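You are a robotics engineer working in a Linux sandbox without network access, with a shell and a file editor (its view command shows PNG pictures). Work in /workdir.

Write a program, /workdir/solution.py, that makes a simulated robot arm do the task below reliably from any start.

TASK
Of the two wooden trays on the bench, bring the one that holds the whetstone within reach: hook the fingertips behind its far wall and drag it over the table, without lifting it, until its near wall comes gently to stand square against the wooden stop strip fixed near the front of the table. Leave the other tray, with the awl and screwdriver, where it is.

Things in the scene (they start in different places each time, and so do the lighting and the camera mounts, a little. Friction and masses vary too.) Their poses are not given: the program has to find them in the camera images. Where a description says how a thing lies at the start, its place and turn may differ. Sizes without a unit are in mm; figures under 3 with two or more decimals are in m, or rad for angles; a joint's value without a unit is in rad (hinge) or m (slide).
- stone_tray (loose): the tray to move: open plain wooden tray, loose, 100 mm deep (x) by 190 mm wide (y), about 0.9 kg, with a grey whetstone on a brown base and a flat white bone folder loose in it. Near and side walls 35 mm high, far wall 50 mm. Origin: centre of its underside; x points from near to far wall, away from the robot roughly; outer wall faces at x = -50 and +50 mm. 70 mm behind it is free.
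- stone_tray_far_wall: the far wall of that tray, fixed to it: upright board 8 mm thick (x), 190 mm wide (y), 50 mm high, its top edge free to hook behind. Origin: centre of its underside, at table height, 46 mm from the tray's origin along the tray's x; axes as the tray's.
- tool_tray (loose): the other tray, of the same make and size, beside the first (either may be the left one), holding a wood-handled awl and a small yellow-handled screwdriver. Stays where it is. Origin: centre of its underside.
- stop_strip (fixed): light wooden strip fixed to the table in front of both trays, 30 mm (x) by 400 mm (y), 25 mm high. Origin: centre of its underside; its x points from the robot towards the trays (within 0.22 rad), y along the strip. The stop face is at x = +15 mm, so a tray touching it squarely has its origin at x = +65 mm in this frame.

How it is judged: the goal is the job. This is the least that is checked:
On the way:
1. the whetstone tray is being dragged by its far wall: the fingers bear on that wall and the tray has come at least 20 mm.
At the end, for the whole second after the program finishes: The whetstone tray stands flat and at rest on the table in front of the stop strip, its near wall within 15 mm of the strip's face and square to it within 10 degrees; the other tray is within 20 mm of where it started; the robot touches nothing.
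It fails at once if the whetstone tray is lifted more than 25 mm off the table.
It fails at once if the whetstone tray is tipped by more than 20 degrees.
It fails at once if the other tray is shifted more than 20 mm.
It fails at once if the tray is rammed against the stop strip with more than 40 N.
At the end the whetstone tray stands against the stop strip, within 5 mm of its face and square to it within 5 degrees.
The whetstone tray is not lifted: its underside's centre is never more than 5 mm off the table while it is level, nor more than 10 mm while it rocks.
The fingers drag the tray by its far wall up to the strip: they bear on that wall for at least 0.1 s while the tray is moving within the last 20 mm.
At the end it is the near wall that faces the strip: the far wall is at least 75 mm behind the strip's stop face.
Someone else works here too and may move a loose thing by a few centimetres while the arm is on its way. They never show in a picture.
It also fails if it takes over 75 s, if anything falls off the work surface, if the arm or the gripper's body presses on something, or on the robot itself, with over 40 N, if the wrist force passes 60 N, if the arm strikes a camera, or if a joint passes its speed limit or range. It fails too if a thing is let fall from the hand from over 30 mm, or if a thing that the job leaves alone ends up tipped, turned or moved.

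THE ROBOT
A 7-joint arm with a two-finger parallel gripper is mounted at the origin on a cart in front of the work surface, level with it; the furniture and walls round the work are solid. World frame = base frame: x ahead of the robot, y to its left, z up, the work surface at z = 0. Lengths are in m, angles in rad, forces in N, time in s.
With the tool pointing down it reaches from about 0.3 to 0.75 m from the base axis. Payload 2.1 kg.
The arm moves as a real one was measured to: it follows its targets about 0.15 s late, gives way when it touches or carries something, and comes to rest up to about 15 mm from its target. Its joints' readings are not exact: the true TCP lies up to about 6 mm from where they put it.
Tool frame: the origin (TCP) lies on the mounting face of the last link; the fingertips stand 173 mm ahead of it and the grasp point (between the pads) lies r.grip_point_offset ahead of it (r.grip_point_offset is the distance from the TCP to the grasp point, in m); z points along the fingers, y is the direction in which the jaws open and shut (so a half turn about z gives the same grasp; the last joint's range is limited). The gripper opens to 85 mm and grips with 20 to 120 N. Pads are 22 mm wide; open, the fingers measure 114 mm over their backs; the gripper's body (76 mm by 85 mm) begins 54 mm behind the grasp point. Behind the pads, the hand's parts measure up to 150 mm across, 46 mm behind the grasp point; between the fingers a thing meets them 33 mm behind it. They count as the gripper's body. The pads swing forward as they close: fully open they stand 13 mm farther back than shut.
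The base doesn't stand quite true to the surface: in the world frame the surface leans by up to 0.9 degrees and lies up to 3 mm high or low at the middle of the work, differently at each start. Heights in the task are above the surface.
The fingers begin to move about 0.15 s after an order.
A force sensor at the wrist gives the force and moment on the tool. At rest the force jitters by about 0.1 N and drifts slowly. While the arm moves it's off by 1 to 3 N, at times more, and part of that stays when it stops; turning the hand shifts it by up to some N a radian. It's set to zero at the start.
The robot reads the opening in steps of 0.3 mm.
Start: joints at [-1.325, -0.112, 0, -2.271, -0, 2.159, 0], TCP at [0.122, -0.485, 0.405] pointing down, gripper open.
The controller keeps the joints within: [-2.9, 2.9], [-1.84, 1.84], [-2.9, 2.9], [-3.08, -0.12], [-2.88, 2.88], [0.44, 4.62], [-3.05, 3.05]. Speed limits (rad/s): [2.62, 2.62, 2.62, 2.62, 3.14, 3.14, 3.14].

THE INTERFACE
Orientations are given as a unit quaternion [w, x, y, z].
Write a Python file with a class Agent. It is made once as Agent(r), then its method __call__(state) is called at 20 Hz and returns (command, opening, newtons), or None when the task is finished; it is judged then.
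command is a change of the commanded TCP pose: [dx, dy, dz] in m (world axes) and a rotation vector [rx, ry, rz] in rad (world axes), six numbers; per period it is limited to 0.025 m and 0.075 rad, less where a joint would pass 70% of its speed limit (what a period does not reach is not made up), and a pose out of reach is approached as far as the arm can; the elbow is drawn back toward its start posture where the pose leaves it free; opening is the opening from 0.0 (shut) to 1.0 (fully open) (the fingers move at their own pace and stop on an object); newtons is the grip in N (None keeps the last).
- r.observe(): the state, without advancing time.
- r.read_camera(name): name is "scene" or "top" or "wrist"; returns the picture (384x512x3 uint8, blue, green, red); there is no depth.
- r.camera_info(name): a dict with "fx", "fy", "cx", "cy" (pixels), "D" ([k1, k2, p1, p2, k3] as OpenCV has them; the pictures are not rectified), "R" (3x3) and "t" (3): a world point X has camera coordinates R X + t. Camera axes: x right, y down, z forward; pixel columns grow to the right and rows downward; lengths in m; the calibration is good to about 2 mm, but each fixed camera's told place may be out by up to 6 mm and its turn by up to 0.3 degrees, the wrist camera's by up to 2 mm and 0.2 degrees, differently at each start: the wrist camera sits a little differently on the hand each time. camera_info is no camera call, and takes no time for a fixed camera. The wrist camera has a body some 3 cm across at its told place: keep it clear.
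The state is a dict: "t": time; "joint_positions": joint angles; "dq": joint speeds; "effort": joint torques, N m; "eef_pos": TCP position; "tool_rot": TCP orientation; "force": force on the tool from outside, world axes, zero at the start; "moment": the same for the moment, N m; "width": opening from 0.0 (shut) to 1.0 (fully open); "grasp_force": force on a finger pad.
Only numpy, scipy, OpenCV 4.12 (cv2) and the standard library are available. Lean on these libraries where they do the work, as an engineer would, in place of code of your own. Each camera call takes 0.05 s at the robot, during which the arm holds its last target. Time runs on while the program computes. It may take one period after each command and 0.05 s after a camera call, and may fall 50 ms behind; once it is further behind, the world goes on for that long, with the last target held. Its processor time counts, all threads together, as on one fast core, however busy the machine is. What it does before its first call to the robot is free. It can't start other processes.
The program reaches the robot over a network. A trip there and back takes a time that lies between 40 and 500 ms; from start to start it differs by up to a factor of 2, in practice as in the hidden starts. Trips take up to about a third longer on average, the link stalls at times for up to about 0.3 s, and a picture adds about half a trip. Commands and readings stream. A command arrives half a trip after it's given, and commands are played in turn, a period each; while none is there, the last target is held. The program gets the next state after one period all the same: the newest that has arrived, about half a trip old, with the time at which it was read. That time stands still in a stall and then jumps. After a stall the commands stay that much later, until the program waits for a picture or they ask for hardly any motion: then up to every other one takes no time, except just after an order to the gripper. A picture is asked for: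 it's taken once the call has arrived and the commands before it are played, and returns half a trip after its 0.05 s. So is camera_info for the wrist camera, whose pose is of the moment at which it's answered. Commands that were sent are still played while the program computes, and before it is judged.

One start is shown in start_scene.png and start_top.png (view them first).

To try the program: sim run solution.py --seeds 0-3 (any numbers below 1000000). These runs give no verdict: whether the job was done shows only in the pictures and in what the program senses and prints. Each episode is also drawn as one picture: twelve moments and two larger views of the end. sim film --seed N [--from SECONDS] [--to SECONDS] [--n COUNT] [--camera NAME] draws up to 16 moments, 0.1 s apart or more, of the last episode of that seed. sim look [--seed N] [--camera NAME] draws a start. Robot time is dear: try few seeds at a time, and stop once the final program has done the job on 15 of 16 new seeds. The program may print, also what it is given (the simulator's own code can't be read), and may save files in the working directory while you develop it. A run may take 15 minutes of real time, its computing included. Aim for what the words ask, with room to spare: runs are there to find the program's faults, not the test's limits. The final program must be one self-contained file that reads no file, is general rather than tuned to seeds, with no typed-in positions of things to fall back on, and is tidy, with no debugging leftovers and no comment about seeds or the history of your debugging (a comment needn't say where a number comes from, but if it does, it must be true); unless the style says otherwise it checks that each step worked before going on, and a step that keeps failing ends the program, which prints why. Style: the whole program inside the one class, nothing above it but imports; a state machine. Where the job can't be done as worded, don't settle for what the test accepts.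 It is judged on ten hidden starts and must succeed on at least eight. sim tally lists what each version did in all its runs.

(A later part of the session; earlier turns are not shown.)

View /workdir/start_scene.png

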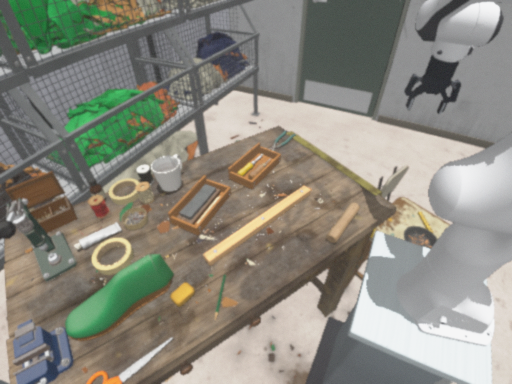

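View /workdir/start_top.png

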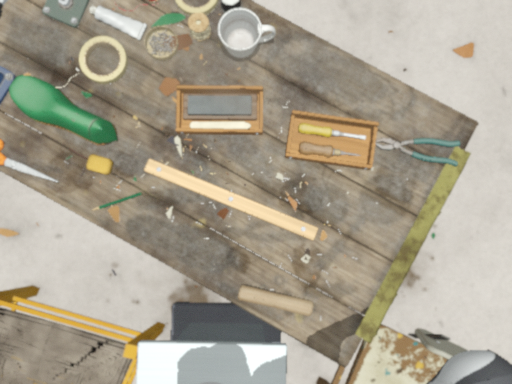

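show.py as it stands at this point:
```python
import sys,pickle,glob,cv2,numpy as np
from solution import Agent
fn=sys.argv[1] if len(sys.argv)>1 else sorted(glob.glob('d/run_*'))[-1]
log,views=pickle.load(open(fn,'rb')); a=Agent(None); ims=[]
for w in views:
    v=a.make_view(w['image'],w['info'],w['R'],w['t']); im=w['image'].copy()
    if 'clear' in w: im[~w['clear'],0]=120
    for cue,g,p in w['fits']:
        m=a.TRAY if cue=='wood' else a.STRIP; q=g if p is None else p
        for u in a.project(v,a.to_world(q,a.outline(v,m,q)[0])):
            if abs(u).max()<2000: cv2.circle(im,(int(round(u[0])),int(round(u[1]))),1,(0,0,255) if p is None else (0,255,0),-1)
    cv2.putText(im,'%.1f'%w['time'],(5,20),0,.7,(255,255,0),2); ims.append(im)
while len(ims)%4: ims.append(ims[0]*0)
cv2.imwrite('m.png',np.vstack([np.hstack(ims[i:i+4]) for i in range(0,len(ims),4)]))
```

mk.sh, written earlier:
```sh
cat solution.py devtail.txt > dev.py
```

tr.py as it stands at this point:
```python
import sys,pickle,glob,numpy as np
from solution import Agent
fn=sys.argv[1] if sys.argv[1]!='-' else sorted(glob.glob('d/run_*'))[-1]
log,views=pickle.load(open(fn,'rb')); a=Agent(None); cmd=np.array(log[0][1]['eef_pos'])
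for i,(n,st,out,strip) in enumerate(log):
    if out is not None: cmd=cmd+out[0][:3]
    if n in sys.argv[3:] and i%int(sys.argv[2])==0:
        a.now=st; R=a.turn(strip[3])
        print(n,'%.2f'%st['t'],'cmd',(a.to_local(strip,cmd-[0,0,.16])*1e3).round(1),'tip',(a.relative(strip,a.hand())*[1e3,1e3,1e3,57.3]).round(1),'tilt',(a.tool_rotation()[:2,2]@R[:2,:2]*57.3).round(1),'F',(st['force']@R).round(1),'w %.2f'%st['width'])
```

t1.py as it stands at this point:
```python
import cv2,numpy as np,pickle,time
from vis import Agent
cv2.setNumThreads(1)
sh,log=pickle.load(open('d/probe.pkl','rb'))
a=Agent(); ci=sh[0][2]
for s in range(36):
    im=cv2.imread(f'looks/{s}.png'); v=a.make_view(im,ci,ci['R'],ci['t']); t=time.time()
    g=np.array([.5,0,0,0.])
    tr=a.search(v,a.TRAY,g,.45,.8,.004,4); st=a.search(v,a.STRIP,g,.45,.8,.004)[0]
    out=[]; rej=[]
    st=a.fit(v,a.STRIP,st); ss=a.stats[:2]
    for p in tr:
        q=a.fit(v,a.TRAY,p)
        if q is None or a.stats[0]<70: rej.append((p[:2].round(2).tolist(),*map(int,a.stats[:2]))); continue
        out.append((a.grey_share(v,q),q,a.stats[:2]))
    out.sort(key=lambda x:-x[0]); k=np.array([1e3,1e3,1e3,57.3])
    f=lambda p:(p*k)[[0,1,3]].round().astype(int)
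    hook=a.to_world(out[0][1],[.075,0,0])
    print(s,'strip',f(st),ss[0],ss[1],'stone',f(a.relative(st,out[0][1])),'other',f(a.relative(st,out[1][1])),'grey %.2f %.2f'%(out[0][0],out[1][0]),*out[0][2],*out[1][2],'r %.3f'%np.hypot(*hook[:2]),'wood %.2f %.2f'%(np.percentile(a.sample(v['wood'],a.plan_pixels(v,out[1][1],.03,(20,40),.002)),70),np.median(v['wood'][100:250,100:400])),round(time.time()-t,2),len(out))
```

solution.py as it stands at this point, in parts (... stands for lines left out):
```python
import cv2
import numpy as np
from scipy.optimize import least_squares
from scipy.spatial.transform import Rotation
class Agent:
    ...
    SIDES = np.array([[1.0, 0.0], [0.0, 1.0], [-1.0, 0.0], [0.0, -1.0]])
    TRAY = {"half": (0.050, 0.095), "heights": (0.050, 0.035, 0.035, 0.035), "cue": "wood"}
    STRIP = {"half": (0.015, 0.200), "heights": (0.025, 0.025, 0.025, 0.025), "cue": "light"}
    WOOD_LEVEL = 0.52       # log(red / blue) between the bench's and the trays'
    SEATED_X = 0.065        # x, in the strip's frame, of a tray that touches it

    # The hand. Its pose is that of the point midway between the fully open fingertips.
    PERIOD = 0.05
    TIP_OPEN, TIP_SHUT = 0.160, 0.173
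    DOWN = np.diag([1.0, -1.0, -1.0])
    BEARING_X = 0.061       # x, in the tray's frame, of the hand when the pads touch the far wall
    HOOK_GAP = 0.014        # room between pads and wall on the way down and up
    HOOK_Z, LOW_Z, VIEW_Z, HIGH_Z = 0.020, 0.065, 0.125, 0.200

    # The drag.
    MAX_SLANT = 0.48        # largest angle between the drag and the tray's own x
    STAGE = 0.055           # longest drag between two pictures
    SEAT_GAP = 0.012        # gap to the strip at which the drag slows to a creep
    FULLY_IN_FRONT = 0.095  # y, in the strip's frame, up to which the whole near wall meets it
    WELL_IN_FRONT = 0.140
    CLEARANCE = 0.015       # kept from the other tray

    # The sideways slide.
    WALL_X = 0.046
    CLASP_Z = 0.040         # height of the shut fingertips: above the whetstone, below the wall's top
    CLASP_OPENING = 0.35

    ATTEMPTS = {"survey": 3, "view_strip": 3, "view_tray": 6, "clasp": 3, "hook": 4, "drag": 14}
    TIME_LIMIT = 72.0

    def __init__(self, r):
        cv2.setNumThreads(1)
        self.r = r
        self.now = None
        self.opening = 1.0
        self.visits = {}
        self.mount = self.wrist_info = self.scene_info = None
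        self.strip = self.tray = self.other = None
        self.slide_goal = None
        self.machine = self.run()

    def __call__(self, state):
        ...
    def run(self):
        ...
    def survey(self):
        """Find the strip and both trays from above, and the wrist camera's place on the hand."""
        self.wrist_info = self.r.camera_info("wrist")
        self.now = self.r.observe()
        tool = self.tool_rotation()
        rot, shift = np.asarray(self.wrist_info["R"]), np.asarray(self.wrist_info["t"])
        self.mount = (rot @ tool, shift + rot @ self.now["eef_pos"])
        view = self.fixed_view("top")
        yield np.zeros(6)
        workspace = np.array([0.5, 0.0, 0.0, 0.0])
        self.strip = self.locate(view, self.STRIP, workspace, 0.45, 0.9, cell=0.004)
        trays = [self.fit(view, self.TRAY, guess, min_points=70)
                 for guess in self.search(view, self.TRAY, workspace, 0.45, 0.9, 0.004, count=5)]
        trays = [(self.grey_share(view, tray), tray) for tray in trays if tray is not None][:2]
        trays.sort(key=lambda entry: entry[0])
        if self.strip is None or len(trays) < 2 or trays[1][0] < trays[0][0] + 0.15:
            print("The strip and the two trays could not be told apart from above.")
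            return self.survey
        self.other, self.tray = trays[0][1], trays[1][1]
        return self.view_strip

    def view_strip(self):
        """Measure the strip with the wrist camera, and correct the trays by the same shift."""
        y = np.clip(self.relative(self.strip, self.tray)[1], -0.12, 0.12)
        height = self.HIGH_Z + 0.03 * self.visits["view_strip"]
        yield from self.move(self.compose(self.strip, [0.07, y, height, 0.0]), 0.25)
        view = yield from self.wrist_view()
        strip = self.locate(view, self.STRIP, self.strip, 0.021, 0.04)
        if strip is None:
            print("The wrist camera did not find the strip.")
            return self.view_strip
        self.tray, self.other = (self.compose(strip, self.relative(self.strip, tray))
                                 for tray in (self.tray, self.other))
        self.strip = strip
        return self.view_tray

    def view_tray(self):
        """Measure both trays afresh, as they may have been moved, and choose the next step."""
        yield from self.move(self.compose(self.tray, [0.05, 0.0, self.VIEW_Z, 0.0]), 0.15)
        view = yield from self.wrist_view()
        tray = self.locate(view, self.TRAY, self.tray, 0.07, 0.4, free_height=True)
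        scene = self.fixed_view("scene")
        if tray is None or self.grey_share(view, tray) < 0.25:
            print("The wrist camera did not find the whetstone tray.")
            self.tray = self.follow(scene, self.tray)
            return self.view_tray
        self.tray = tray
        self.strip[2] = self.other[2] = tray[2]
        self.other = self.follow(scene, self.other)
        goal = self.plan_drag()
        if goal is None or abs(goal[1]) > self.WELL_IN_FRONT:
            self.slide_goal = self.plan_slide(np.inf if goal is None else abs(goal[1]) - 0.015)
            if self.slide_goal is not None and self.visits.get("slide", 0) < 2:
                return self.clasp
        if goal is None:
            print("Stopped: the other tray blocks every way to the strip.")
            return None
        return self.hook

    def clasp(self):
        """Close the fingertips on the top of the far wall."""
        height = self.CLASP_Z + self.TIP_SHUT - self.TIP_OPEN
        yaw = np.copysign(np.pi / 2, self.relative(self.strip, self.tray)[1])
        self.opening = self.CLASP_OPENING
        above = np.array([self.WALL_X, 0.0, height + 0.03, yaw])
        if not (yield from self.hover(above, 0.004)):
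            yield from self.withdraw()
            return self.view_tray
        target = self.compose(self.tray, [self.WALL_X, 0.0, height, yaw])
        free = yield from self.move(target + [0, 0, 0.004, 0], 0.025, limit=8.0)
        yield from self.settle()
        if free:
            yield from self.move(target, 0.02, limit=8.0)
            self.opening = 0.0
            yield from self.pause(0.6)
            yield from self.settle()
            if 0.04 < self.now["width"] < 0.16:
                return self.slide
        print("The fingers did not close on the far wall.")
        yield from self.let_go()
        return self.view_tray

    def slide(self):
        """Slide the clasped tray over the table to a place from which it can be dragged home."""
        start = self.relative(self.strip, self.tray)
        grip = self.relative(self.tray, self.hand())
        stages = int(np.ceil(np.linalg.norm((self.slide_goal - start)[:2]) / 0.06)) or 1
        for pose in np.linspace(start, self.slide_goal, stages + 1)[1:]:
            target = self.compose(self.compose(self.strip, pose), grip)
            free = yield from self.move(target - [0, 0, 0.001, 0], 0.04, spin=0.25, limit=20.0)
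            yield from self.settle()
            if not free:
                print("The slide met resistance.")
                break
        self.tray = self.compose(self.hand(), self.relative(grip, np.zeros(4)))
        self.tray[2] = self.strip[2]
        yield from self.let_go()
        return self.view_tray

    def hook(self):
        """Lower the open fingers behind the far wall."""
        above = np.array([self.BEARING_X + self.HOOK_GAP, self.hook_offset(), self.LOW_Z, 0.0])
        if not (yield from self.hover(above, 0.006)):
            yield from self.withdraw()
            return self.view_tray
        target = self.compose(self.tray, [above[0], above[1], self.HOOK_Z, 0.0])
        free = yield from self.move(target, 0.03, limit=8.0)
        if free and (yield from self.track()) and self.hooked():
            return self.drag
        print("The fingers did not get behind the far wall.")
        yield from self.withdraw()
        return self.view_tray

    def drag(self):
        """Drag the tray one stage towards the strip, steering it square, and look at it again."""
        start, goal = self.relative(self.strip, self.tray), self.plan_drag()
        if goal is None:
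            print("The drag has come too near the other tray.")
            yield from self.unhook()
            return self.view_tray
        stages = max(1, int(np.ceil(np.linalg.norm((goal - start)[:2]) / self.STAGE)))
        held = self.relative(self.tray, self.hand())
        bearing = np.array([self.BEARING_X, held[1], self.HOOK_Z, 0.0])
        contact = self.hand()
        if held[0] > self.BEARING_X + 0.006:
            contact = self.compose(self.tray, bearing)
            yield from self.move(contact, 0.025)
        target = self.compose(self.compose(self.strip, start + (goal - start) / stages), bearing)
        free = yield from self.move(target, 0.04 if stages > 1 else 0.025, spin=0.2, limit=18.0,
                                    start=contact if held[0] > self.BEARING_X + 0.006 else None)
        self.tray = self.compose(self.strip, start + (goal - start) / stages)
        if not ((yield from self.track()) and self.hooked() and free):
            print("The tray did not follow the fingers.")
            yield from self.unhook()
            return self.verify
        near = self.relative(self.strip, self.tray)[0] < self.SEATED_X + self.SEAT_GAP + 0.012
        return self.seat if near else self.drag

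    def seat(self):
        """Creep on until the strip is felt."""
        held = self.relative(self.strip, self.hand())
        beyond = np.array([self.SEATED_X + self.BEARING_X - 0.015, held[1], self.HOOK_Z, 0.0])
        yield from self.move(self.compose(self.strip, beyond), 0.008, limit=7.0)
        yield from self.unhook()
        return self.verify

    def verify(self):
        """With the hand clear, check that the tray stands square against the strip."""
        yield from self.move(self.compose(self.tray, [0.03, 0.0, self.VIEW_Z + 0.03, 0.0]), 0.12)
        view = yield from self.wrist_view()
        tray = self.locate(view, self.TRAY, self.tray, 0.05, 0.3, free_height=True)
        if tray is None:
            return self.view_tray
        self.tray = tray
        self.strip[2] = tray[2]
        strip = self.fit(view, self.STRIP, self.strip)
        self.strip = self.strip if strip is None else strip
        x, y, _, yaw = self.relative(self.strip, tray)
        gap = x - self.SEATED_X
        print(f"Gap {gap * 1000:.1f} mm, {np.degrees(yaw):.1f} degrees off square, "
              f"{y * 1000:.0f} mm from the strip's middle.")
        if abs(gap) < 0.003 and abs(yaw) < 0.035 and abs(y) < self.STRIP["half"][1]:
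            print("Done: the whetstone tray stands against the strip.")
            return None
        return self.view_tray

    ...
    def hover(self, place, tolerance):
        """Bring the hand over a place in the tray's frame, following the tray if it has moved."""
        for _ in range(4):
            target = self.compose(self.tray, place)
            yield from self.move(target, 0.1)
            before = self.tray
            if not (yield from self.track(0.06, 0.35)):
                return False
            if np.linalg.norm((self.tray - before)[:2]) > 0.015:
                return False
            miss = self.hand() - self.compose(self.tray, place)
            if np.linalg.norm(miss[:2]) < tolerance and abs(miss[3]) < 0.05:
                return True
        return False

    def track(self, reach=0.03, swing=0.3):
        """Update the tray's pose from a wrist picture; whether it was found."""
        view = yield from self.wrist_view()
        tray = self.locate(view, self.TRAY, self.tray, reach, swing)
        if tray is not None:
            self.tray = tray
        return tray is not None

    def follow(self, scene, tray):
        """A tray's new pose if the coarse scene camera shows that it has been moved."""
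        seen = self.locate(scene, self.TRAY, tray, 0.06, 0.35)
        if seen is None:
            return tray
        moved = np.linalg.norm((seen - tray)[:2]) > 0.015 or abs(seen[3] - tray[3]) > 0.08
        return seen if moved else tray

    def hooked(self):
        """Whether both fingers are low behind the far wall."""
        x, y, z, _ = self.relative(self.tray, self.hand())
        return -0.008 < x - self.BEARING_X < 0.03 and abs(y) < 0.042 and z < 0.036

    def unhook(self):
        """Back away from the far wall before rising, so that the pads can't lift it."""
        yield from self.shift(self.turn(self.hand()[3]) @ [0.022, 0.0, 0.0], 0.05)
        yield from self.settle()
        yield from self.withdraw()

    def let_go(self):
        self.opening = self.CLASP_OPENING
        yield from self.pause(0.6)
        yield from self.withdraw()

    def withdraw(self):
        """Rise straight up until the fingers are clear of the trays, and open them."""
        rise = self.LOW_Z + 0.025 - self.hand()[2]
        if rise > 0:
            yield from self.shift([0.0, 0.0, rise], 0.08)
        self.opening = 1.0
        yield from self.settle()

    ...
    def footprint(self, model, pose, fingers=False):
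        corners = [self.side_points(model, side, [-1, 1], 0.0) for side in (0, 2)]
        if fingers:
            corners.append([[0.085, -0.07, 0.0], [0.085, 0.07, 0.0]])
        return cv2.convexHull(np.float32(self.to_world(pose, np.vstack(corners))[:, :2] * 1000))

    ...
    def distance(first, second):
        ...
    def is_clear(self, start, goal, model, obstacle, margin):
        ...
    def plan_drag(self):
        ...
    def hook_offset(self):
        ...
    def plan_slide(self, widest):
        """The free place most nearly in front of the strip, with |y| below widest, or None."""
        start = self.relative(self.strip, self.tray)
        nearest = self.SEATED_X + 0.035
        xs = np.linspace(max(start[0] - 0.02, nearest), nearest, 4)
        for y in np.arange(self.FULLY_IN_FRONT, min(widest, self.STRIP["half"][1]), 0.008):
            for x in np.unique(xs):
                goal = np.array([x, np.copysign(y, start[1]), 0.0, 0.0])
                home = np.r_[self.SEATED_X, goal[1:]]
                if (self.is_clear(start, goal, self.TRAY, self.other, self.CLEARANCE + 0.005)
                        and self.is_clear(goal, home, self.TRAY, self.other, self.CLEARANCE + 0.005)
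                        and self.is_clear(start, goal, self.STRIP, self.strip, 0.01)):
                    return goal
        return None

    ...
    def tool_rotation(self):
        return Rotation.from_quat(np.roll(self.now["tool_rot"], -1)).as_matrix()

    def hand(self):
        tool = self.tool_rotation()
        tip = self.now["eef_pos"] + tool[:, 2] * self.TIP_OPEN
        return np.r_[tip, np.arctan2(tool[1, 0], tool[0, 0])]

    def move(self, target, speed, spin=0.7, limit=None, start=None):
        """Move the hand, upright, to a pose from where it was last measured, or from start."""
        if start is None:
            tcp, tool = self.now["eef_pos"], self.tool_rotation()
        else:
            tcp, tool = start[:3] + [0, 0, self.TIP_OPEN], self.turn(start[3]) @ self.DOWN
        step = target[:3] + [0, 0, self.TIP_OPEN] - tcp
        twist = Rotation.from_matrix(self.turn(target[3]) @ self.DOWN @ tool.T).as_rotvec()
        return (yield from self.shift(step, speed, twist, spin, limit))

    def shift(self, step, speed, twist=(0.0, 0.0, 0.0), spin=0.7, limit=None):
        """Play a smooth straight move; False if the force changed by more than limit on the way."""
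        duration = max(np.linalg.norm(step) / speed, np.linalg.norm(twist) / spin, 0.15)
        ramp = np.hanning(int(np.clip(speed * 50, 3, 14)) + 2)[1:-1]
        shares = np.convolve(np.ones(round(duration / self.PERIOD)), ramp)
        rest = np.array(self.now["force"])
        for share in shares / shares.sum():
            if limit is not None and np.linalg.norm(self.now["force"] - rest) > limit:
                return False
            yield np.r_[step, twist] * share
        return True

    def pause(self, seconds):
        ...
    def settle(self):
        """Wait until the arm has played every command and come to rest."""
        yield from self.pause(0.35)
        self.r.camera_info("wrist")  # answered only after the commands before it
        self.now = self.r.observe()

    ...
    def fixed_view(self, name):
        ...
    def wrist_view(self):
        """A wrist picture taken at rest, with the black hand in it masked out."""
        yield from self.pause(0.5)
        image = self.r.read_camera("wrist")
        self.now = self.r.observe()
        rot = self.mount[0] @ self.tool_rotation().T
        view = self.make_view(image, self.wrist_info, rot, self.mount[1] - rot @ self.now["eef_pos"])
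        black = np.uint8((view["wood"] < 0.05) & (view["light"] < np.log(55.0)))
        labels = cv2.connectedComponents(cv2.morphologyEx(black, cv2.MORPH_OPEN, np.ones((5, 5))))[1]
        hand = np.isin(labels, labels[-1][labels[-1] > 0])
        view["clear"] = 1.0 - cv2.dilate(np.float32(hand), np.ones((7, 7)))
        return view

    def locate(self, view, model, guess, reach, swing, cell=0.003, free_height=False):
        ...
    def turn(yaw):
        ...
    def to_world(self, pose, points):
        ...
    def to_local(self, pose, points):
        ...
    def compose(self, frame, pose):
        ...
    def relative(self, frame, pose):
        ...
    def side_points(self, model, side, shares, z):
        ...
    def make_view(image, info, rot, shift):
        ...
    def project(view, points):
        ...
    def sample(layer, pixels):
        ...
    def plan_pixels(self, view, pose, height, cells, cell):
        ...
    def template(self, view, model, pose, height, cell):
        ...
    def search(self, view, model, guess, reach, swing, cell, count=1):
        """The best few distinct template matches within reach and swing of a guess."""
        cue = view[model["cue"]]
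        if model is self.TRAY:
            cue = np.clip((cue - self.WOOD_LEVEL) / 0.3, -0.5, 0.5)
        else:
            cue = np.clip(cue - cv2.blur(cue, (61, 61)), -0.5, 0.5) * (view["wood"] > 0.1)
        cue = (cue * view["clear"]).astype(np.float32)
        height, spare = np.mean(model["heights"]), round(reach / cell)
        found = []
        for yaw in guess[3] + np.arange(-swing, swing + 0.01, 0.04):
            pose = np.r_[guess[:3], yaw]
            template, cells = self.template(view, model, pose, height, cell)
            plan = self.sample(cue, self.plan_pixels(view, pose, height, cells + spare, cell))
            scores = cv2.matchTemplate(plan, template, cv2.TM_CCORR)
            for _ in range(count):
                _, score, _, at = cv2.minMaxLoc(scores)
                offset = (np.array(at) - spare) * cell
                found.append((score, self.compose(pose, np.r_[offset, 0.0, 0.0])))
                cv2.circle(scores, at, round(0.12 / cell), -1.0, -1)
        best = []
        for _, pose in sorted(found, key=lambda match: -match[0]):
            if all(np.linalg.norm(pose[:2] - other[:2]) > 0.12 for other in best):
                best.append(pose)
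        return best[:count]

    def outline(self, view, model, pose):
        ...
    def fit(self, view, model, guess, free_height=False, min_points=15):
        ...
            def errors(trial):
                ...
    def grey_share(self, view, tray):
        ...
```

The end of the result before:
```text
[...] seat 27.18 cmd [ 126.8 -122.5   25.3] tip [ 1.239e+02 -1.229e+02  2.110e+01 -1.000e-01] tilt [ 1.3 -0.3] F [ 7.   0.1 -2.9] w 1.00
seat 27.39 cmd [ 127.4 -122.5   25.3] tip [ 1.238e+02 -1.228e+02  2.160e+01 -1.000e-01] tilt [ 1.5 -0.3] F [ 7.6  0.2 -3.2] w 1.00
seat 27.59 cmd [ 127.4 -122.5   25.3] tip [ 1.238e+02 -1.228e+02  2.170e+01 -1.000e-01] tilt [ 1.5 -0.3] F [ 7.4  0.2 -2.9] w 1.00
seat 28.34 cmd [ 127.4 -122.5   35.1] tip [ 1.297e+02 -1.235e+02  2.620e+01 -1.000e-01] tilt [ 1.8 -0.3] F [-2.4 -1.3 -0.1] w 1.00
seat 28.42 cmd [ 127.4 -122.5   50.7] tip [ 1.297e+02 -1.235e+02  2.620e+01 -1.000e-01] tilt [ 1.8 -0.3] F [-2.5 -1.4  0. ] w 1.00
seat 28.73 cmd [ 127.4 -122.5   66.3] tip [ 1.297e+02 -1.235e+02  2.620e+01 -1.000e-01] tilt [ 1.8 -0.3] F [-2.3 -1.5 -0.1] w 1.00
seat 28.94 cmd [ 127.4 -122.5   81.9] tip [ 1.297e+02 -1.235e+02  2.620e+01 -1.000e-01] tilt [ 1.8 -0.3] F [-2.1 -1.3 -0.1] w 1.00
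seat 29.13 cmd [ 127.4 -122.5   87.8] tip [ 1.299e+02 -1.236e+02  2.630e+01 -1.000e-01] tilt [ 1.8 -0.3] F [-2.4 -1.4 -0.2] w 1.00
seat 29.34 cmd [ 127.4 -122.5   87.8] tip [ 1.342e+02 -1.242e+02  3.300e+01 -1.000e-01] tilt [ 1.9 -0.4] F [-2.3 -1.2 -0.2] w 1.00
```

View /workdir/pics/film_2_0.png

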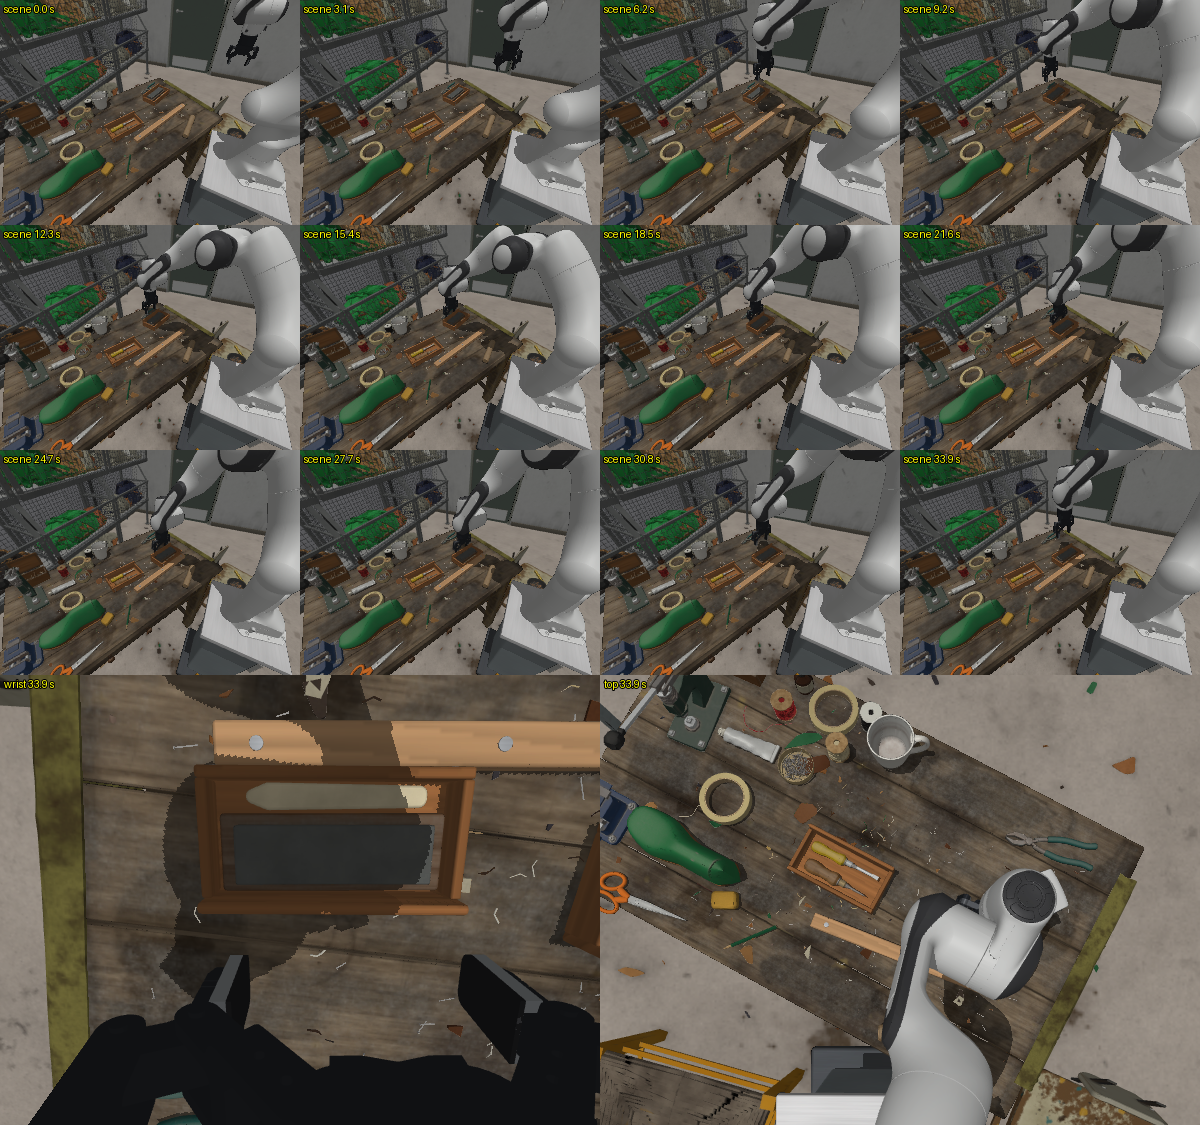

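```bash
cd /workdir; python3 - <<'E'
s=open('solution.py').read()
def rep(a,b):
    global s
    assert s.count(a)==1,(a,s.count(a)); s=s.replace(a,b)
rep("HOOK_GAP = 0.014 ","HOOK_GAP = 0.018 ")
rep("0.020, 0.065, 0.125, 0.200","0.023, 0.068, 0.145, 0.200")
rep("""        yield from self.move(self.compose(self.tray, [0.05, 0.0, self.VIEW_Z, 0.0]), 0.15)
""","""        above = [self.BEARING_X + self.HOOK_GAP - 0.008, 0.0, self.VIEW_Z, 0.0]
        yield from self.move(self.compose(self.tray, above), 0.15)
""")
rep("[0.03, 0.0, self.VIEW_Z + 0.03, 0.0]","[0.03, 0.0, self.VIEW_Z + 0.02, 0.0]")
rep("[0.022, 0.0, 0.0], 0.05","[0.028, 0.0, 0.0], 0.05")
rep("0.008, limit=7.0","0.008, limit=6.0")
rep("[[0.085, -0.07, 0.0], [0.085, 0.07, 0.0]]","[[0.09, -0.07, 0.0], [0.09, 0.07, 0.0]]")
rep("""        if not (yield from self.hover(above, 0.004)):""","""        yield from self.move(self.compose(self.tray, above + [0, 0, 0.05, 0]), 0.1, spin=1.0)
        yield from self.settle()
        if not (yield from self.hover(above, 0.005)):""")
rep("target - [0, 0, 0.001, 0]","target - [0, 0, 0.002, 0]")
open('solution.py','w').write(s)
E
sed -i 's/^import sys,pickle,glob,numpy as np/&\nnp.set_printoptions(suppress=True)/' tr.py
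sh mk.sh; sim run dev.py --seeds 7; python3 show.py; python3 tr.py - 5 clasp slide
```

View /workdir/m.png

```text
seed 7: ran (53.98 s, 0.19 s of it while the program computed)
  peaks (forces smoothed over 0.04 s; joint_speed as a share of its limit): {'wrist_N': 9.28, 'joint_speed': 0.31}
  printed:
    1.1 view_strip tray [105.4, 263.0, 0.0, 26.5] hand [-566.3, -478.5, 244.3, -83.4] oth [175.8, -40.9, -0.0, 20.3] z -0.0 F [-0.   0.2 -0. ]
    5.6 view_tray tray [105.4, 263.0, 0.0, 26.5] hand [-97.8, -102.1, 229.0, -26.2] oth [175.8, -40.9, -0.0, 20.3] z -0.0 F [-1.   0.6  0.1]
    8.7 clasp tray [105.0, 263.2, 0.0, 26.8] hand [73.0, -4.6, 141.1, -1.0] oth [160.5, -30.6, -0.0, 20.2] z 4.0 F [-1.3  0.4  0. ]
    20.2 slide tray [101.8, 268.0, -0.0, 26.3] hand [46.8, 0.1, 54.0, 90.0] oth [160.5, -30.6, -0.0, 20.2] z 4.0 F [-5.4 -1.2  4.8]
    26.9 view_tray tray [101.8, 190.6, 0.0, -0.1] hand [46.6, -3.0, 81.2, 89.5] oth [160.5, -30.6, -0.0, 20.2] z 4.0 F [-1.7 -0.7 -0.1]
    30.8 hook tray [102.6, 188.4, 0.0, -1.0] hand [70.0, 2.7, 144.8, 1.2] oth [160.5, -30.6, 0.0, 20.2] z 2.9 F [-1.2  0.6  0. ]
    38.6 drag tray [102.0, 206.5, 0.0, -0.7] hand [79.5, 3.5, 23.6, -0.1] oth [160.5, -30.6, 0.0, 20.2] z 2.9 F [-0.9  0.5  0.1]
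    42.0 seat tray [87.9, 189.4, 0.0, -0.9] hand [59.9, 11.8, 15.6, 0.1] oth [160.5, -30.6, 0.0, 20.2] z 2.9 F [ 0.5  0.4 -1.1]
    50.1 verify tray [87.9, 189.4, 0.0, -0.9] hand [52.2, 13.3, 84.3, 0.7] oth [160.5, -30.6, 0.0, 20.2] z 2.9 F [-0.9  0.1 -0.1]
    Gap -0.6 mm, 0.1 degrees off square, 178 mm from the strip's middle.
    Done: the whetstone tray stands against the strip.
    52.4 end tray [64.4, 178.0, -0.0, 0.1] hand [52.8, 11.0, 164.9, -0.8] oth [160.0, -31.9, 0.5, 20.1] z 2.4 F [-0.7  0.2 -0.2]
    /workdir/d/run_17992205072.pkl
seed 7 drawn, picture: /workdir/pics/film_3_7.png
1 run
clasp 7.82 cmd [171.7 296.2 142. ] tip [160.8 289.7 145.5  23.8] tilt [0.7 0.8] F [-0.7  1.1 -0.6] w 1.00
clasp 9.73 cmd [168.9 295.  141. ] tip [172.4 291.9 141.1  25.8] tilt [ 1.  -0.8] F [-1.3  0.  -0.1] w 1.00
clasp 9.98 cmd [165.2 293.4 139.7] tip [172.4 291.9 141.1  25.8] tilt [ 1.  -0.8] F [-1.2 -0.1 -0.1] w 1.00
clasp 10.23 cmd [161.6 291.8 138.5] tip [172.4 291.7 141.   27. ] tilt [ 1.1 -0.8] F [-1.5  0.4 -0.4] w 0.87
clasp 10.47 cmd [157.9 290.2 137.2] tip [171.9 291.5 140.8  35.8] tilt [ 1.  -0.9] F [-1.1 -0.  -0.1] w 0.47
clasp 10.70 cmd [154.3 288.6 136. ] tip [169.6 290.9 138.1  48.4] tilt [ 0.7 -1. ] F [-2.4 -0.3  0.1] w 0.35
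clasp 10.98 cmd [150.7 287.  134.7] tip [165.5 291.4 134.6  64.3] tilt [ 0.1 -0.9] F [-1.2  0.1 -0.2] w 0.35
clasp 11.20 cmd [148.5 286.  134. ] tip [162.3 290.6 132.8  76.1] tilt [-0.4 -0.7] F [-2.2 -0.9  0.5] w 0.35
clasp 11.37 cmd [148.5 286.  134. ] tip [159.2 289.5 132.4  85.4] tilt [-0.6 -0.7] F [-1.9 -0.6 -0.5] w 0.35
clasp 12.49 cmd [147.8 285.6 128.8] tip [148.6 284.  130.7 116.5] tilt [-1.3 -1.2] F [-1.5 -1.4  0.1] w 0.35
clasp 12.72 cmd [144.8 283.7 105.4] tip [148.8 283.5 130.6 116.7] tilt [-1.3 -1.2] F [-1.4 -1.1  0.1] w 0.35
clasp 12.97 cmd [142.4 282.2  86.7] tip [148.8 283.6 130.7 116.7] tilt [-1.3 -1.2] F [-1.5 -1.   0.1] w 0.35
clasp 13.23 cmd [142.4 282.2  86.3] tip [147.9 281.8 124.5 116.9] tilt [-0.9 -1.4] F [-1.7 -1.2  0.3] w 0.35
clasp 13.49 cmd [142.4 282.2  86.3] tip [143.2 278.8 104.4 117.2] tilt [-0.3 -1.3] F [-1.2 -1.7  0.3] w 0.35
clasp 14.58 cmd [143.4 286.8  85.4] tip [143.2 279.1  84.3 117.4] tilt [ 0.6 -0.7] F [-1.5 -1.7  0. ] w 0.35
clasp 14.82 cmd [144.  289.4  84.9] tip [143.3 279.1  84.3 117.4] tilt [ 0.6 -0.7] F [-1.5 -1.8 -0.1] w 0.35
clasp 15.09 cmd [144.  289.4  84.9] tip [143.2 279.1  84.3 117.4] tilt [ 0.6 -0.7] F [-1.4 -1.8  0.1] w 0.35
clasp 16.20 cmd [144.1 289.5  83.7] tip [141.6 287.2  85.5 116.4] tilt [0.3 0.1] F [-1.5 -1.5 -0. ] w 0.35
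clasp 16.45 cmd [144.6 289.8  77.5] tip [141.7 287.1  85.5 116.3] tilt [0.3 0.1] F [-1.5 -1.5  0.1] w 0.35
clasp 16.70 cmd [145.1 290.1  71.3] tip [141.7 287.1  85.5 116.3] tilt [0.3 0.1] F [-1.5 -1.4 -0.1] w 0.35
clasp 16.95 cmd [145.7 290.4  65.1] tip [141.6 287.   85.1 116.3] tilt [0.3 0.1] F [-1.6 -1.4  0.3] w 0.35
clasp 17.19 cmd [146.2 290.7  58.9] tip [140.  286.5  79.4 116.3] tilt [-0.1 -0.1] F [-1.3 -1.5  0.4] w 0.35
clasp 17.45 cmd [146.4 290.8  56.4] tip [139.8 286.5  72.5 116.3] tilt [-0.2 -0.1] F [-1.3 -1.7 -0.1] w 0.35
clasp 17.70 cmd [146.4 290.8  56.4] tip [140.  286.8  66.7 116.3] tilt [-0.2 -0.1] F [-1.4 -1.5 -0.2] w 0.35
clasp 18.47 cmd [147.  291.3  52.8] tip [141.4 287.7  58.7 116.3] tilt [-0.3 -0. ] F [-1.5 -1.6  0.2] w 0.35
clasp 18.73 cmd [147.4 291.5  50.9] tip [141.4 287.7  58.6 116.3] tilt [-0.3 -0. ] F [-1.5 -1.7  0.1] w 0.35
clasp 18.96 cmd [147.4 291.5  50.9] tip [141.4 287.7  58.6 116.3] tilt [-0.3 -0. ] F [-1.5 -1.6  0.2] w 0.35
clasp 19.23 cmd [147.4 291.5  50.9] tip [141.7 287.9  55.1 116.3] tilt [-0.2 -0. ] F [-1.2 -1.5 -0.1] w 0.35
clasp 19.46 cmd [147.4 291.5  50.9] tip [143.2 288.6  53.8 116.3] tilt [0. 0.] F [-1.1 -1.4 -0.1] w 0.20
slide 20.25 cmd [147.6 287.5  50.8] tip [143.7 288.8  54.  116.3] tilt [0.1 0.1] F [-4.9 -3.   5. ] w 0.07
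slide 20.52 cmd [148.2 277.4  50.4] tip [143.8 288.9  54.  116.3] tilt [0.1 0.1] F [-4.4 -2.7  4.5] w 0.07
slide 20.76 cmd [148.8 267.3  49.9] tip [143.8 288.8  54.  116.3] tilt [0.1 0.1] F [-4.4 -2.7  4.3] w 0.07
slide 21.02 cmd [149.4 257.3  49.5] tip [144.3 287.7  54.  115.8] tilt [-0.   0.3] F [-2.9  1.4  2.4] w 0.07
slide 21.27 cmd [150.1 247.2  49.1] tip [148.1 279.4  53.9 114. ] tilt [-0.1  0.4] F [-2.6  1.1  3.6] w 0.07
slide 21.52 cmd [150.3 243.2  48.9] tip [151.5 271.7  53.7 111.5] tilt [-0.   0.4] F [-3.1  1.8  6.7] w 0.07
slide 21.76 cmd [150.3 243.2  48.9] tip [153.9 263.5  53.5 108.9] tilt [0.1 0.4] F [-2.1  2.2  6.7] w 0.07
slide 22.56 cmd [149.2 235.2  48.8] tip [155.5 249.2  53.3 104.8] tilt [0.3 0.2] F [-1.7  1.6  6.6] w 0.07
slide 22.81 cmd [147.9 225.3  48.5] tip [155.5 249.2  53.3 104.8] tilt [0.3 0.2] F [-1.7  1.6  6.5] w 0.07
slide 23.06 cmd [146.6 215.4  48.3] tip [155.4 249.   53.3 104.7] tilt [0.4 0.2] F [-1.9  2.1  6.8] w 0.07
slide 23.31 cmd [145.3 205.5  48.1] tip [155.2 241.3  53.2 102.7] tilt [0.4 0.2] F [-1.8  2.1  6.6] w 0.07
slide 23.53 cmd [144.  195.6  47.9] tip [154.5 231.7  53.  100.4] tilt [0.3 0.2] F [-1.5  2.8  6.8] w 0.07
slide 23.81 cmd [142.7 186.2  47.6] tip [153.1 220.8  52.8  97.6] tilt [0.3 0.1] F [-1.2  2.8  6.6] w 0.07
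slide 24.05 cmd [142.7 185.7  47.6] tip [151.8 211.   52.7  95.2] tilt [0.3 0.1] F [-1.2  2.5  6.9] w 0.07
slide 24.84 cmd [142.7 185.7  47.6] tip [148.7 190.6  52.3  89.9] tilt [ 0.2 -0. ] F [-1.   1.8  6.9] w 0.07
slide 25.09 cmd [142.7 185.7  47.6] tip [148.7 190.6  52.3  89.9] tilt [ 0.2 -0. ] F [-1.   1.6  6.9] w 0.07
slide 25.34 cmd [142.7 185.7  47.6] tip [148.7 190.6  52.3  89.9] tilt [ 0.2 -0. ] F [-0.9  1.8  7.1] w 0.07
slide 25.58 cmd [142.7 185.7  61.9] tip [149.  188.5  51.5  89.7] tilt [0.3 0. ] F [ 0.5 -0.5  3.5] w 0.28
slide 25.82 cmd [142.7 185.7  81.7] tip [148.9 187.1  51.   89.6] tilt [ 0.3 -0. ] F [-0.1 -0.   5. ] w 0.35
slide 26.07 cmd [142.7 185.7  84.3] tip [148.9 187.1  51.   89.5] tilt [ 0.3 -0. ] F [-0.1 -0.1  4.7] w 0.35
```

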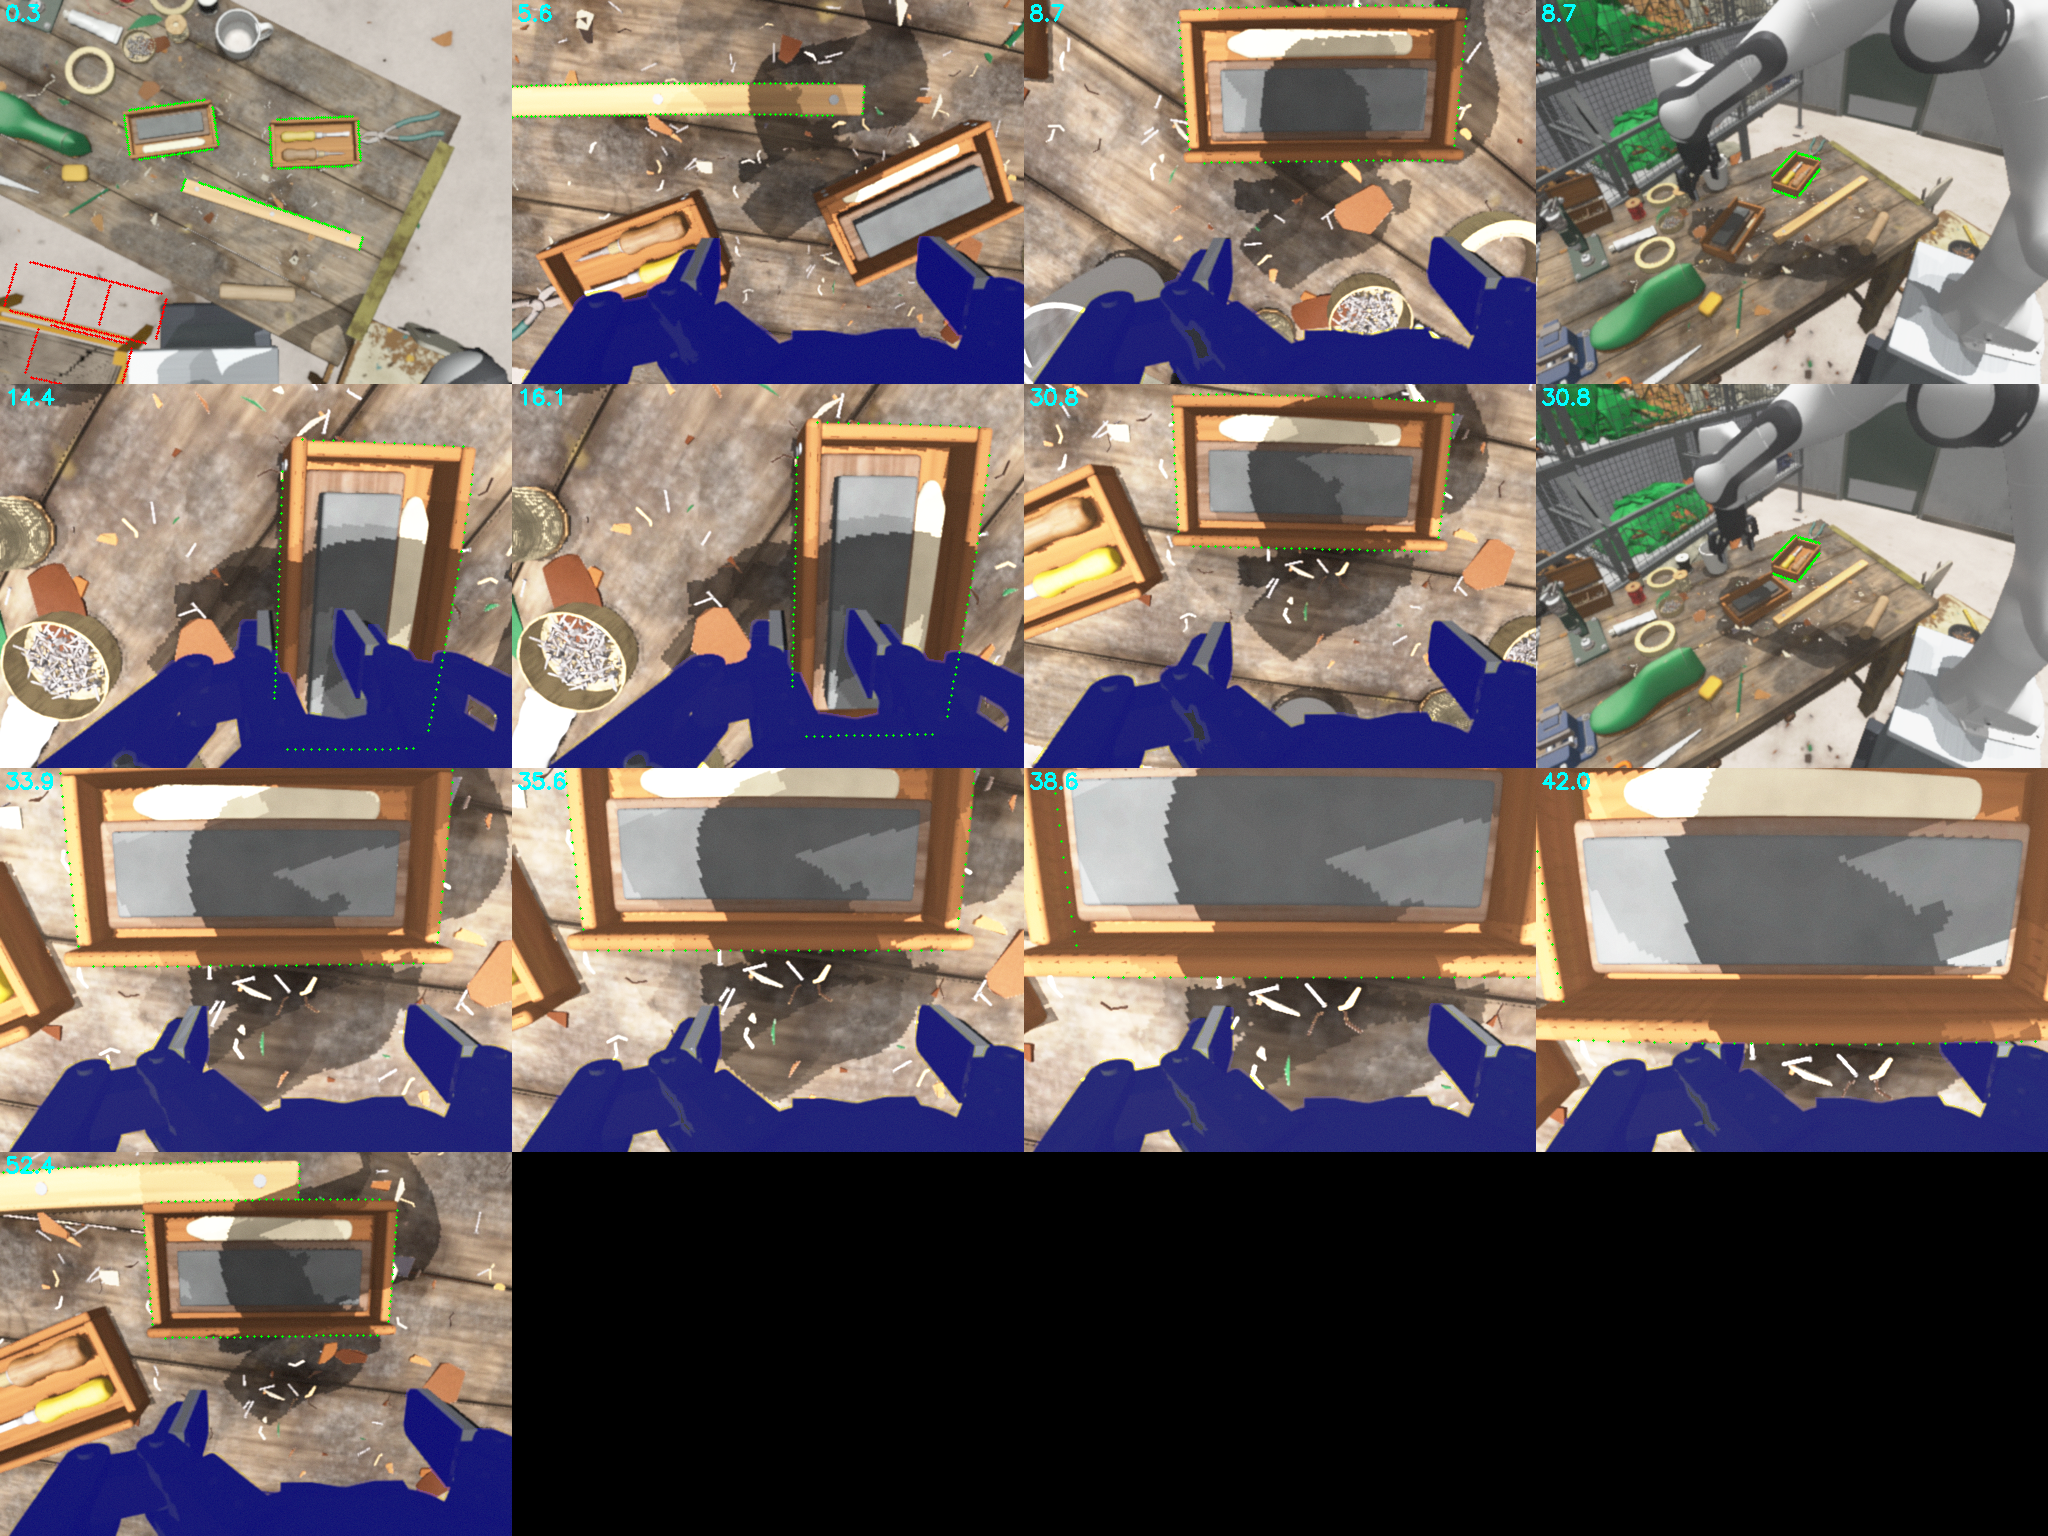

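```bash
cd /workdir; python3 - <<'E'
s=open('solution.py').read()
def rep(a,b):
    global s
    assert s.count(a)==1,(a,s.count(a)); s=s.replace(a,b)
def between(a,b,new):
    global s
    i=s.index(a); j=s.index(b,i); s=s[:i]+new+s[j:]
rep("""        self.now = None
""","""        self.now = None     # the newest state
        self.aim = None     # TCP position and rotation expected once all commands are played
""")
rep("""        self.mount = self.wrist_info = self.scene_info = None
        self.strip = self.tray = self.other = None
""","""        self.mount = self.wrist_info = self.first_scene = None
        self.strip = self.tray = self.other = self.first_other = None
""")
rep("""        self.now = self.r.observe()
        tool = self.tool_rotation()
        rot, shift = np.asarray(self.wrist_info["R"]), np.asarray(self.wrist_info["t"])
        self.mount = (rot @ tool, shift + rot @ self.now["eef_pos"])
        view = self.fixed_view("top")
""","""        self.read_rest_pose()
        rot, shift = np.asarray(self.wrist_info["R"]), np.asarray(self.wrist_info["t"])
        self.mount = (rot @ self.tool_rotation(), shift + rot @ self.now["eef_pos"])
        self.first_scene, view = self.fixed_view("scene"), self.fixed_view("top")
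""")
rep("""        self.strip = strip
        return self.view_tray
""","""        self.strip, self.first_other = strip, self.other.copy()
        return self.view_tray
""")
rep("""            self.tray = self.follow(scene, self.tray)
""","""            tray = self.locate(scene, self.TRAY, self.tray, 0.1, 0.5)
            self.tray = self.tray if tray is None else tray
""")
rep("""        self.strip[2] = self.other[2] = tray[2]
        self.other = self.follow(scene, self.other)
""","""        self.strip[2] = tray[2]
        was, seen = (self.locate(picture, self.TRAY, self.first_other, 0.07, 0.4)
                     for picture in (self.first_scene, scene))
        if was is not None and seen is not None:
            self.other = self.first_other + seen - was
""")
between("    def follow(","    def hooked(","")
between("        contact = self.hand()\n","        if not ((yield from self.track()) and self.hooked() and free)","""        if held[0] > self.BEARING_X + 0.006:
            yield from self.move(self.compose(self.tray, bearing), 0.025)
        self.tray = self.compose(self.strip, start + (goal - start) / stages)
        free = yield from self.move(self.compose(self.tray, bearing), 0.04 if stages > 1 else 0.025,
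                                    spin=0.2, limit=15.0)
""")
rep("0.008, limit=6.0","0.012, limit=6.0")
rep("self.hover(above, 0.005)","self.hover(above, [0.005, 0.02])")
rep("self.hover(above, 0.006)","self.hover(above, [0.008, 0.012])")
rep("""            miss = self.hand() - self.compose(self.tray, place)
            if np.linalg.norm(miss[:2]) < tolerance and abs(miss[3]) < 0.05:""","""            miss = np.abs(self.relative(self.tray, self.hand()) - place)
            if np.all(miss[:2] < tolerance) and miss[3] < 0.05:""")
rep("""        self.opening = self.CLASP_OPENING
        yield from self.pause(0.6)
""","""        self.opening = min(self.RELEASE_OPENING, self.CLASP_OPENING)
        yield from self.pause(0.6)
""".replace("min(self.RELEASE_OPENING, self.CLASP_OPENING)","self.RELEASE_OPENING"))
rep("    CLASP_OPENING = 0.35\n","    CLASP_OPENING, RELEASE_OPENING = 0.35, 0.22\n")
rep("CLASP_Z = 0.040 ","CLASP_Z = 0.041 ")
rep("rise = self.LOW_Z + 0.025 - self.hand()[2]","rise = self.LOW_Z + 0.025 + self.TIP_OPEN - self.aim[0][2]")
rep("""                if (self.is_clear(start, goal, self.TRAY, self.other, self.CLEARANCE + 0.005)
                        and self.is_clear(goal, home, self.TRAY, self.other, self.CLEARANCE + 0.005)""","""                if (self.is_clear(start, goal, self.TRAY, self.other, self.CLEARANCE)
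                        and self.is_clear(goal, home, self.TRAY, self.other, self.CLEARANCE)""")
between("    def move(self","        step = target","""    def read_rest_pose(self):
        \"\"\"The arm stops short of its targets, so each move starts from where it really stands.\"\"\"
        self.now = self.r.observe()
        self.aim = (np.array(self.now["eef_pos"]), self.tool_rotation())

    def move(self, target, speed, spin=0.7, limit=None):
        \"\"\"Move the hand, upright, to a pose.\"\"\"
        tcp, tool = self.aim
""")
rep("""            yield np.r_[step, twist] * share
""","""            command = np.r_[step, twist] * share
            self.aim = (self.aim[0] + command[:3],
                        Rotation.from_rotvec(command[3:]).as_matrix() @ self.aim[1])
            yield command
""")
rep("""before it
        self.now = self.r.observe()""","""before it
        self.read_rest_pose()""")
rep("""        image = self.r.read_camera("wrist")
        self.now = self.r.observe()""","""        image = self.r.read_camera("wrist")
        self.read_rest_pose()""")
rep("""            plan = self.sample(cue, self.plan_pixels(view, pose, height, cells + spare, cell))
            scores = cv2.matchTemplate(plan, template, cv2.TM_CCORR)
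""","""            pixels = self.plan_pixels(view, pose, height, cells + spare, cell)
            scores = cv2.matchTemplate(self.sample(cue, pixels), template, cv2.TM_CCORR)
            if model is self.TRAY:  # an edge out of sight counts for more than one that disagrees
                hidden = 1.0 - self.sample(view["clear"], pixels)
                scores += 0.25 * cv2.matchTemplate(hidden, np.abs(template), cv2.TM_CCORR)
""")
open('solution.py','w').write(s)
E
cat > replay.py <<'E'
# re-run locate on saved wrist views, from perturbed guesses
import sys,pickle,glob,cv2,numpy as np
np.set_printoptions(suppress=True)
from solution import Agent
a=Agent(None); rng=np.random.default_rng(0); k=np.array([1e3,1e3,1e3,57.3])
for fn in sys.argv[1:] or sorted(glob.glob('d/run_*')):
  log,views=pickle.load(open(fn,'rb'))
  for w in views:
    if abs(w['info']['fx']-330)>25 or not w['fits'] or w['fits'][0][0]!='wood' or w['fits'][0][2] is None: continue
    v=a.make_view(w['image'],w['info'],w['R'],w['t']); v['clear']=np.float32(w['clear']); p=w['fits'][0][2]
    res=[a.locate(v,a.TRAY,p+np.r_[rng.uniform(-.015,.015,2),0,rng.uniform(-.15,.15)],.03,.3) for _ in range(4)]
    e=[None if q is None else (a.relative(p,q)*k)[[0,1,3]].round(1).tolist() for q in res]
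    if any(x is None or np.abs(x).max()>1.5 for x in e): print(fn,round(w['time'],1),e)
E
python3 replay.py
cat > t1.py <<'E'
import cv2,numpy as np,pickle,time
from solution import Agent
sh,log=pickle.load(open('d/probe.pkl','rb')); ci=sh[0][2]; k=np.array([1e3,1e3,1e3,57.3])
class R:
    def camera_info(s,n): return ci
    def read_camera(s,n): return s.im
    def observe(s): return sh[0][3]
for s in range(36):
    r=R(); r.im=cv2.imread(f'looks/{s}.png'); a=Agent(r); t=time.time(); list(a.survey()); t1=time.time()
    f=lambda p:None if p is None else (p*k)[[0,1,3]].round().astype(int)
    g=a.plan_drag(); sl=None
    if g is None or abs(g[1])>a.WELL_IN_FRONT: sl=a.plan_slide(np.inf if g is None else abs(g[1])-.015)
    print(s,f(a.relative(a.strip,a.tray)),f(a.relative(a.strip,a.other)),'goal',f(g),'slide',f(sl),'off',None if g is None else round(a.hook_offset()*1e3),round(t1-t,2),round(time.time()-t1,2))
E
python3 t1.py
```

```text
d/run_17992205072.pkl 38.6 [[0.0, -10.9, -0.0], [-0.0, -34.8, -0.0], [-0.0, -10.9, -0.0], [-0.0, -32.3, -0.0]]
d/run_17992205072.pkl 42.0 [[-0.0, -25.4, -0.1], [-0.0, 0.0, 0.0], [0.0, 0.0, -0.0], [-0.0, 0.0, -0.0]]
The strip and the two trays could not be told apart from above.
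Traceback (most recent call last):
  File "/workdir/t1.py", line 11, in <module>
    g=a.plan_drag(); sl=None
  File "/workdir/solution.py", line 322, in plan_drag
    start = self.relative(self.strip, self.tray)
  File "/workdir/solution.py", line 449, in relative
    return np.r_[self.to_local(frame, pose[:3]), pose[3] - frame[3]]
                                      ~~~~^^^^
TypeError: 'NoneType' object is not subscriptable
```

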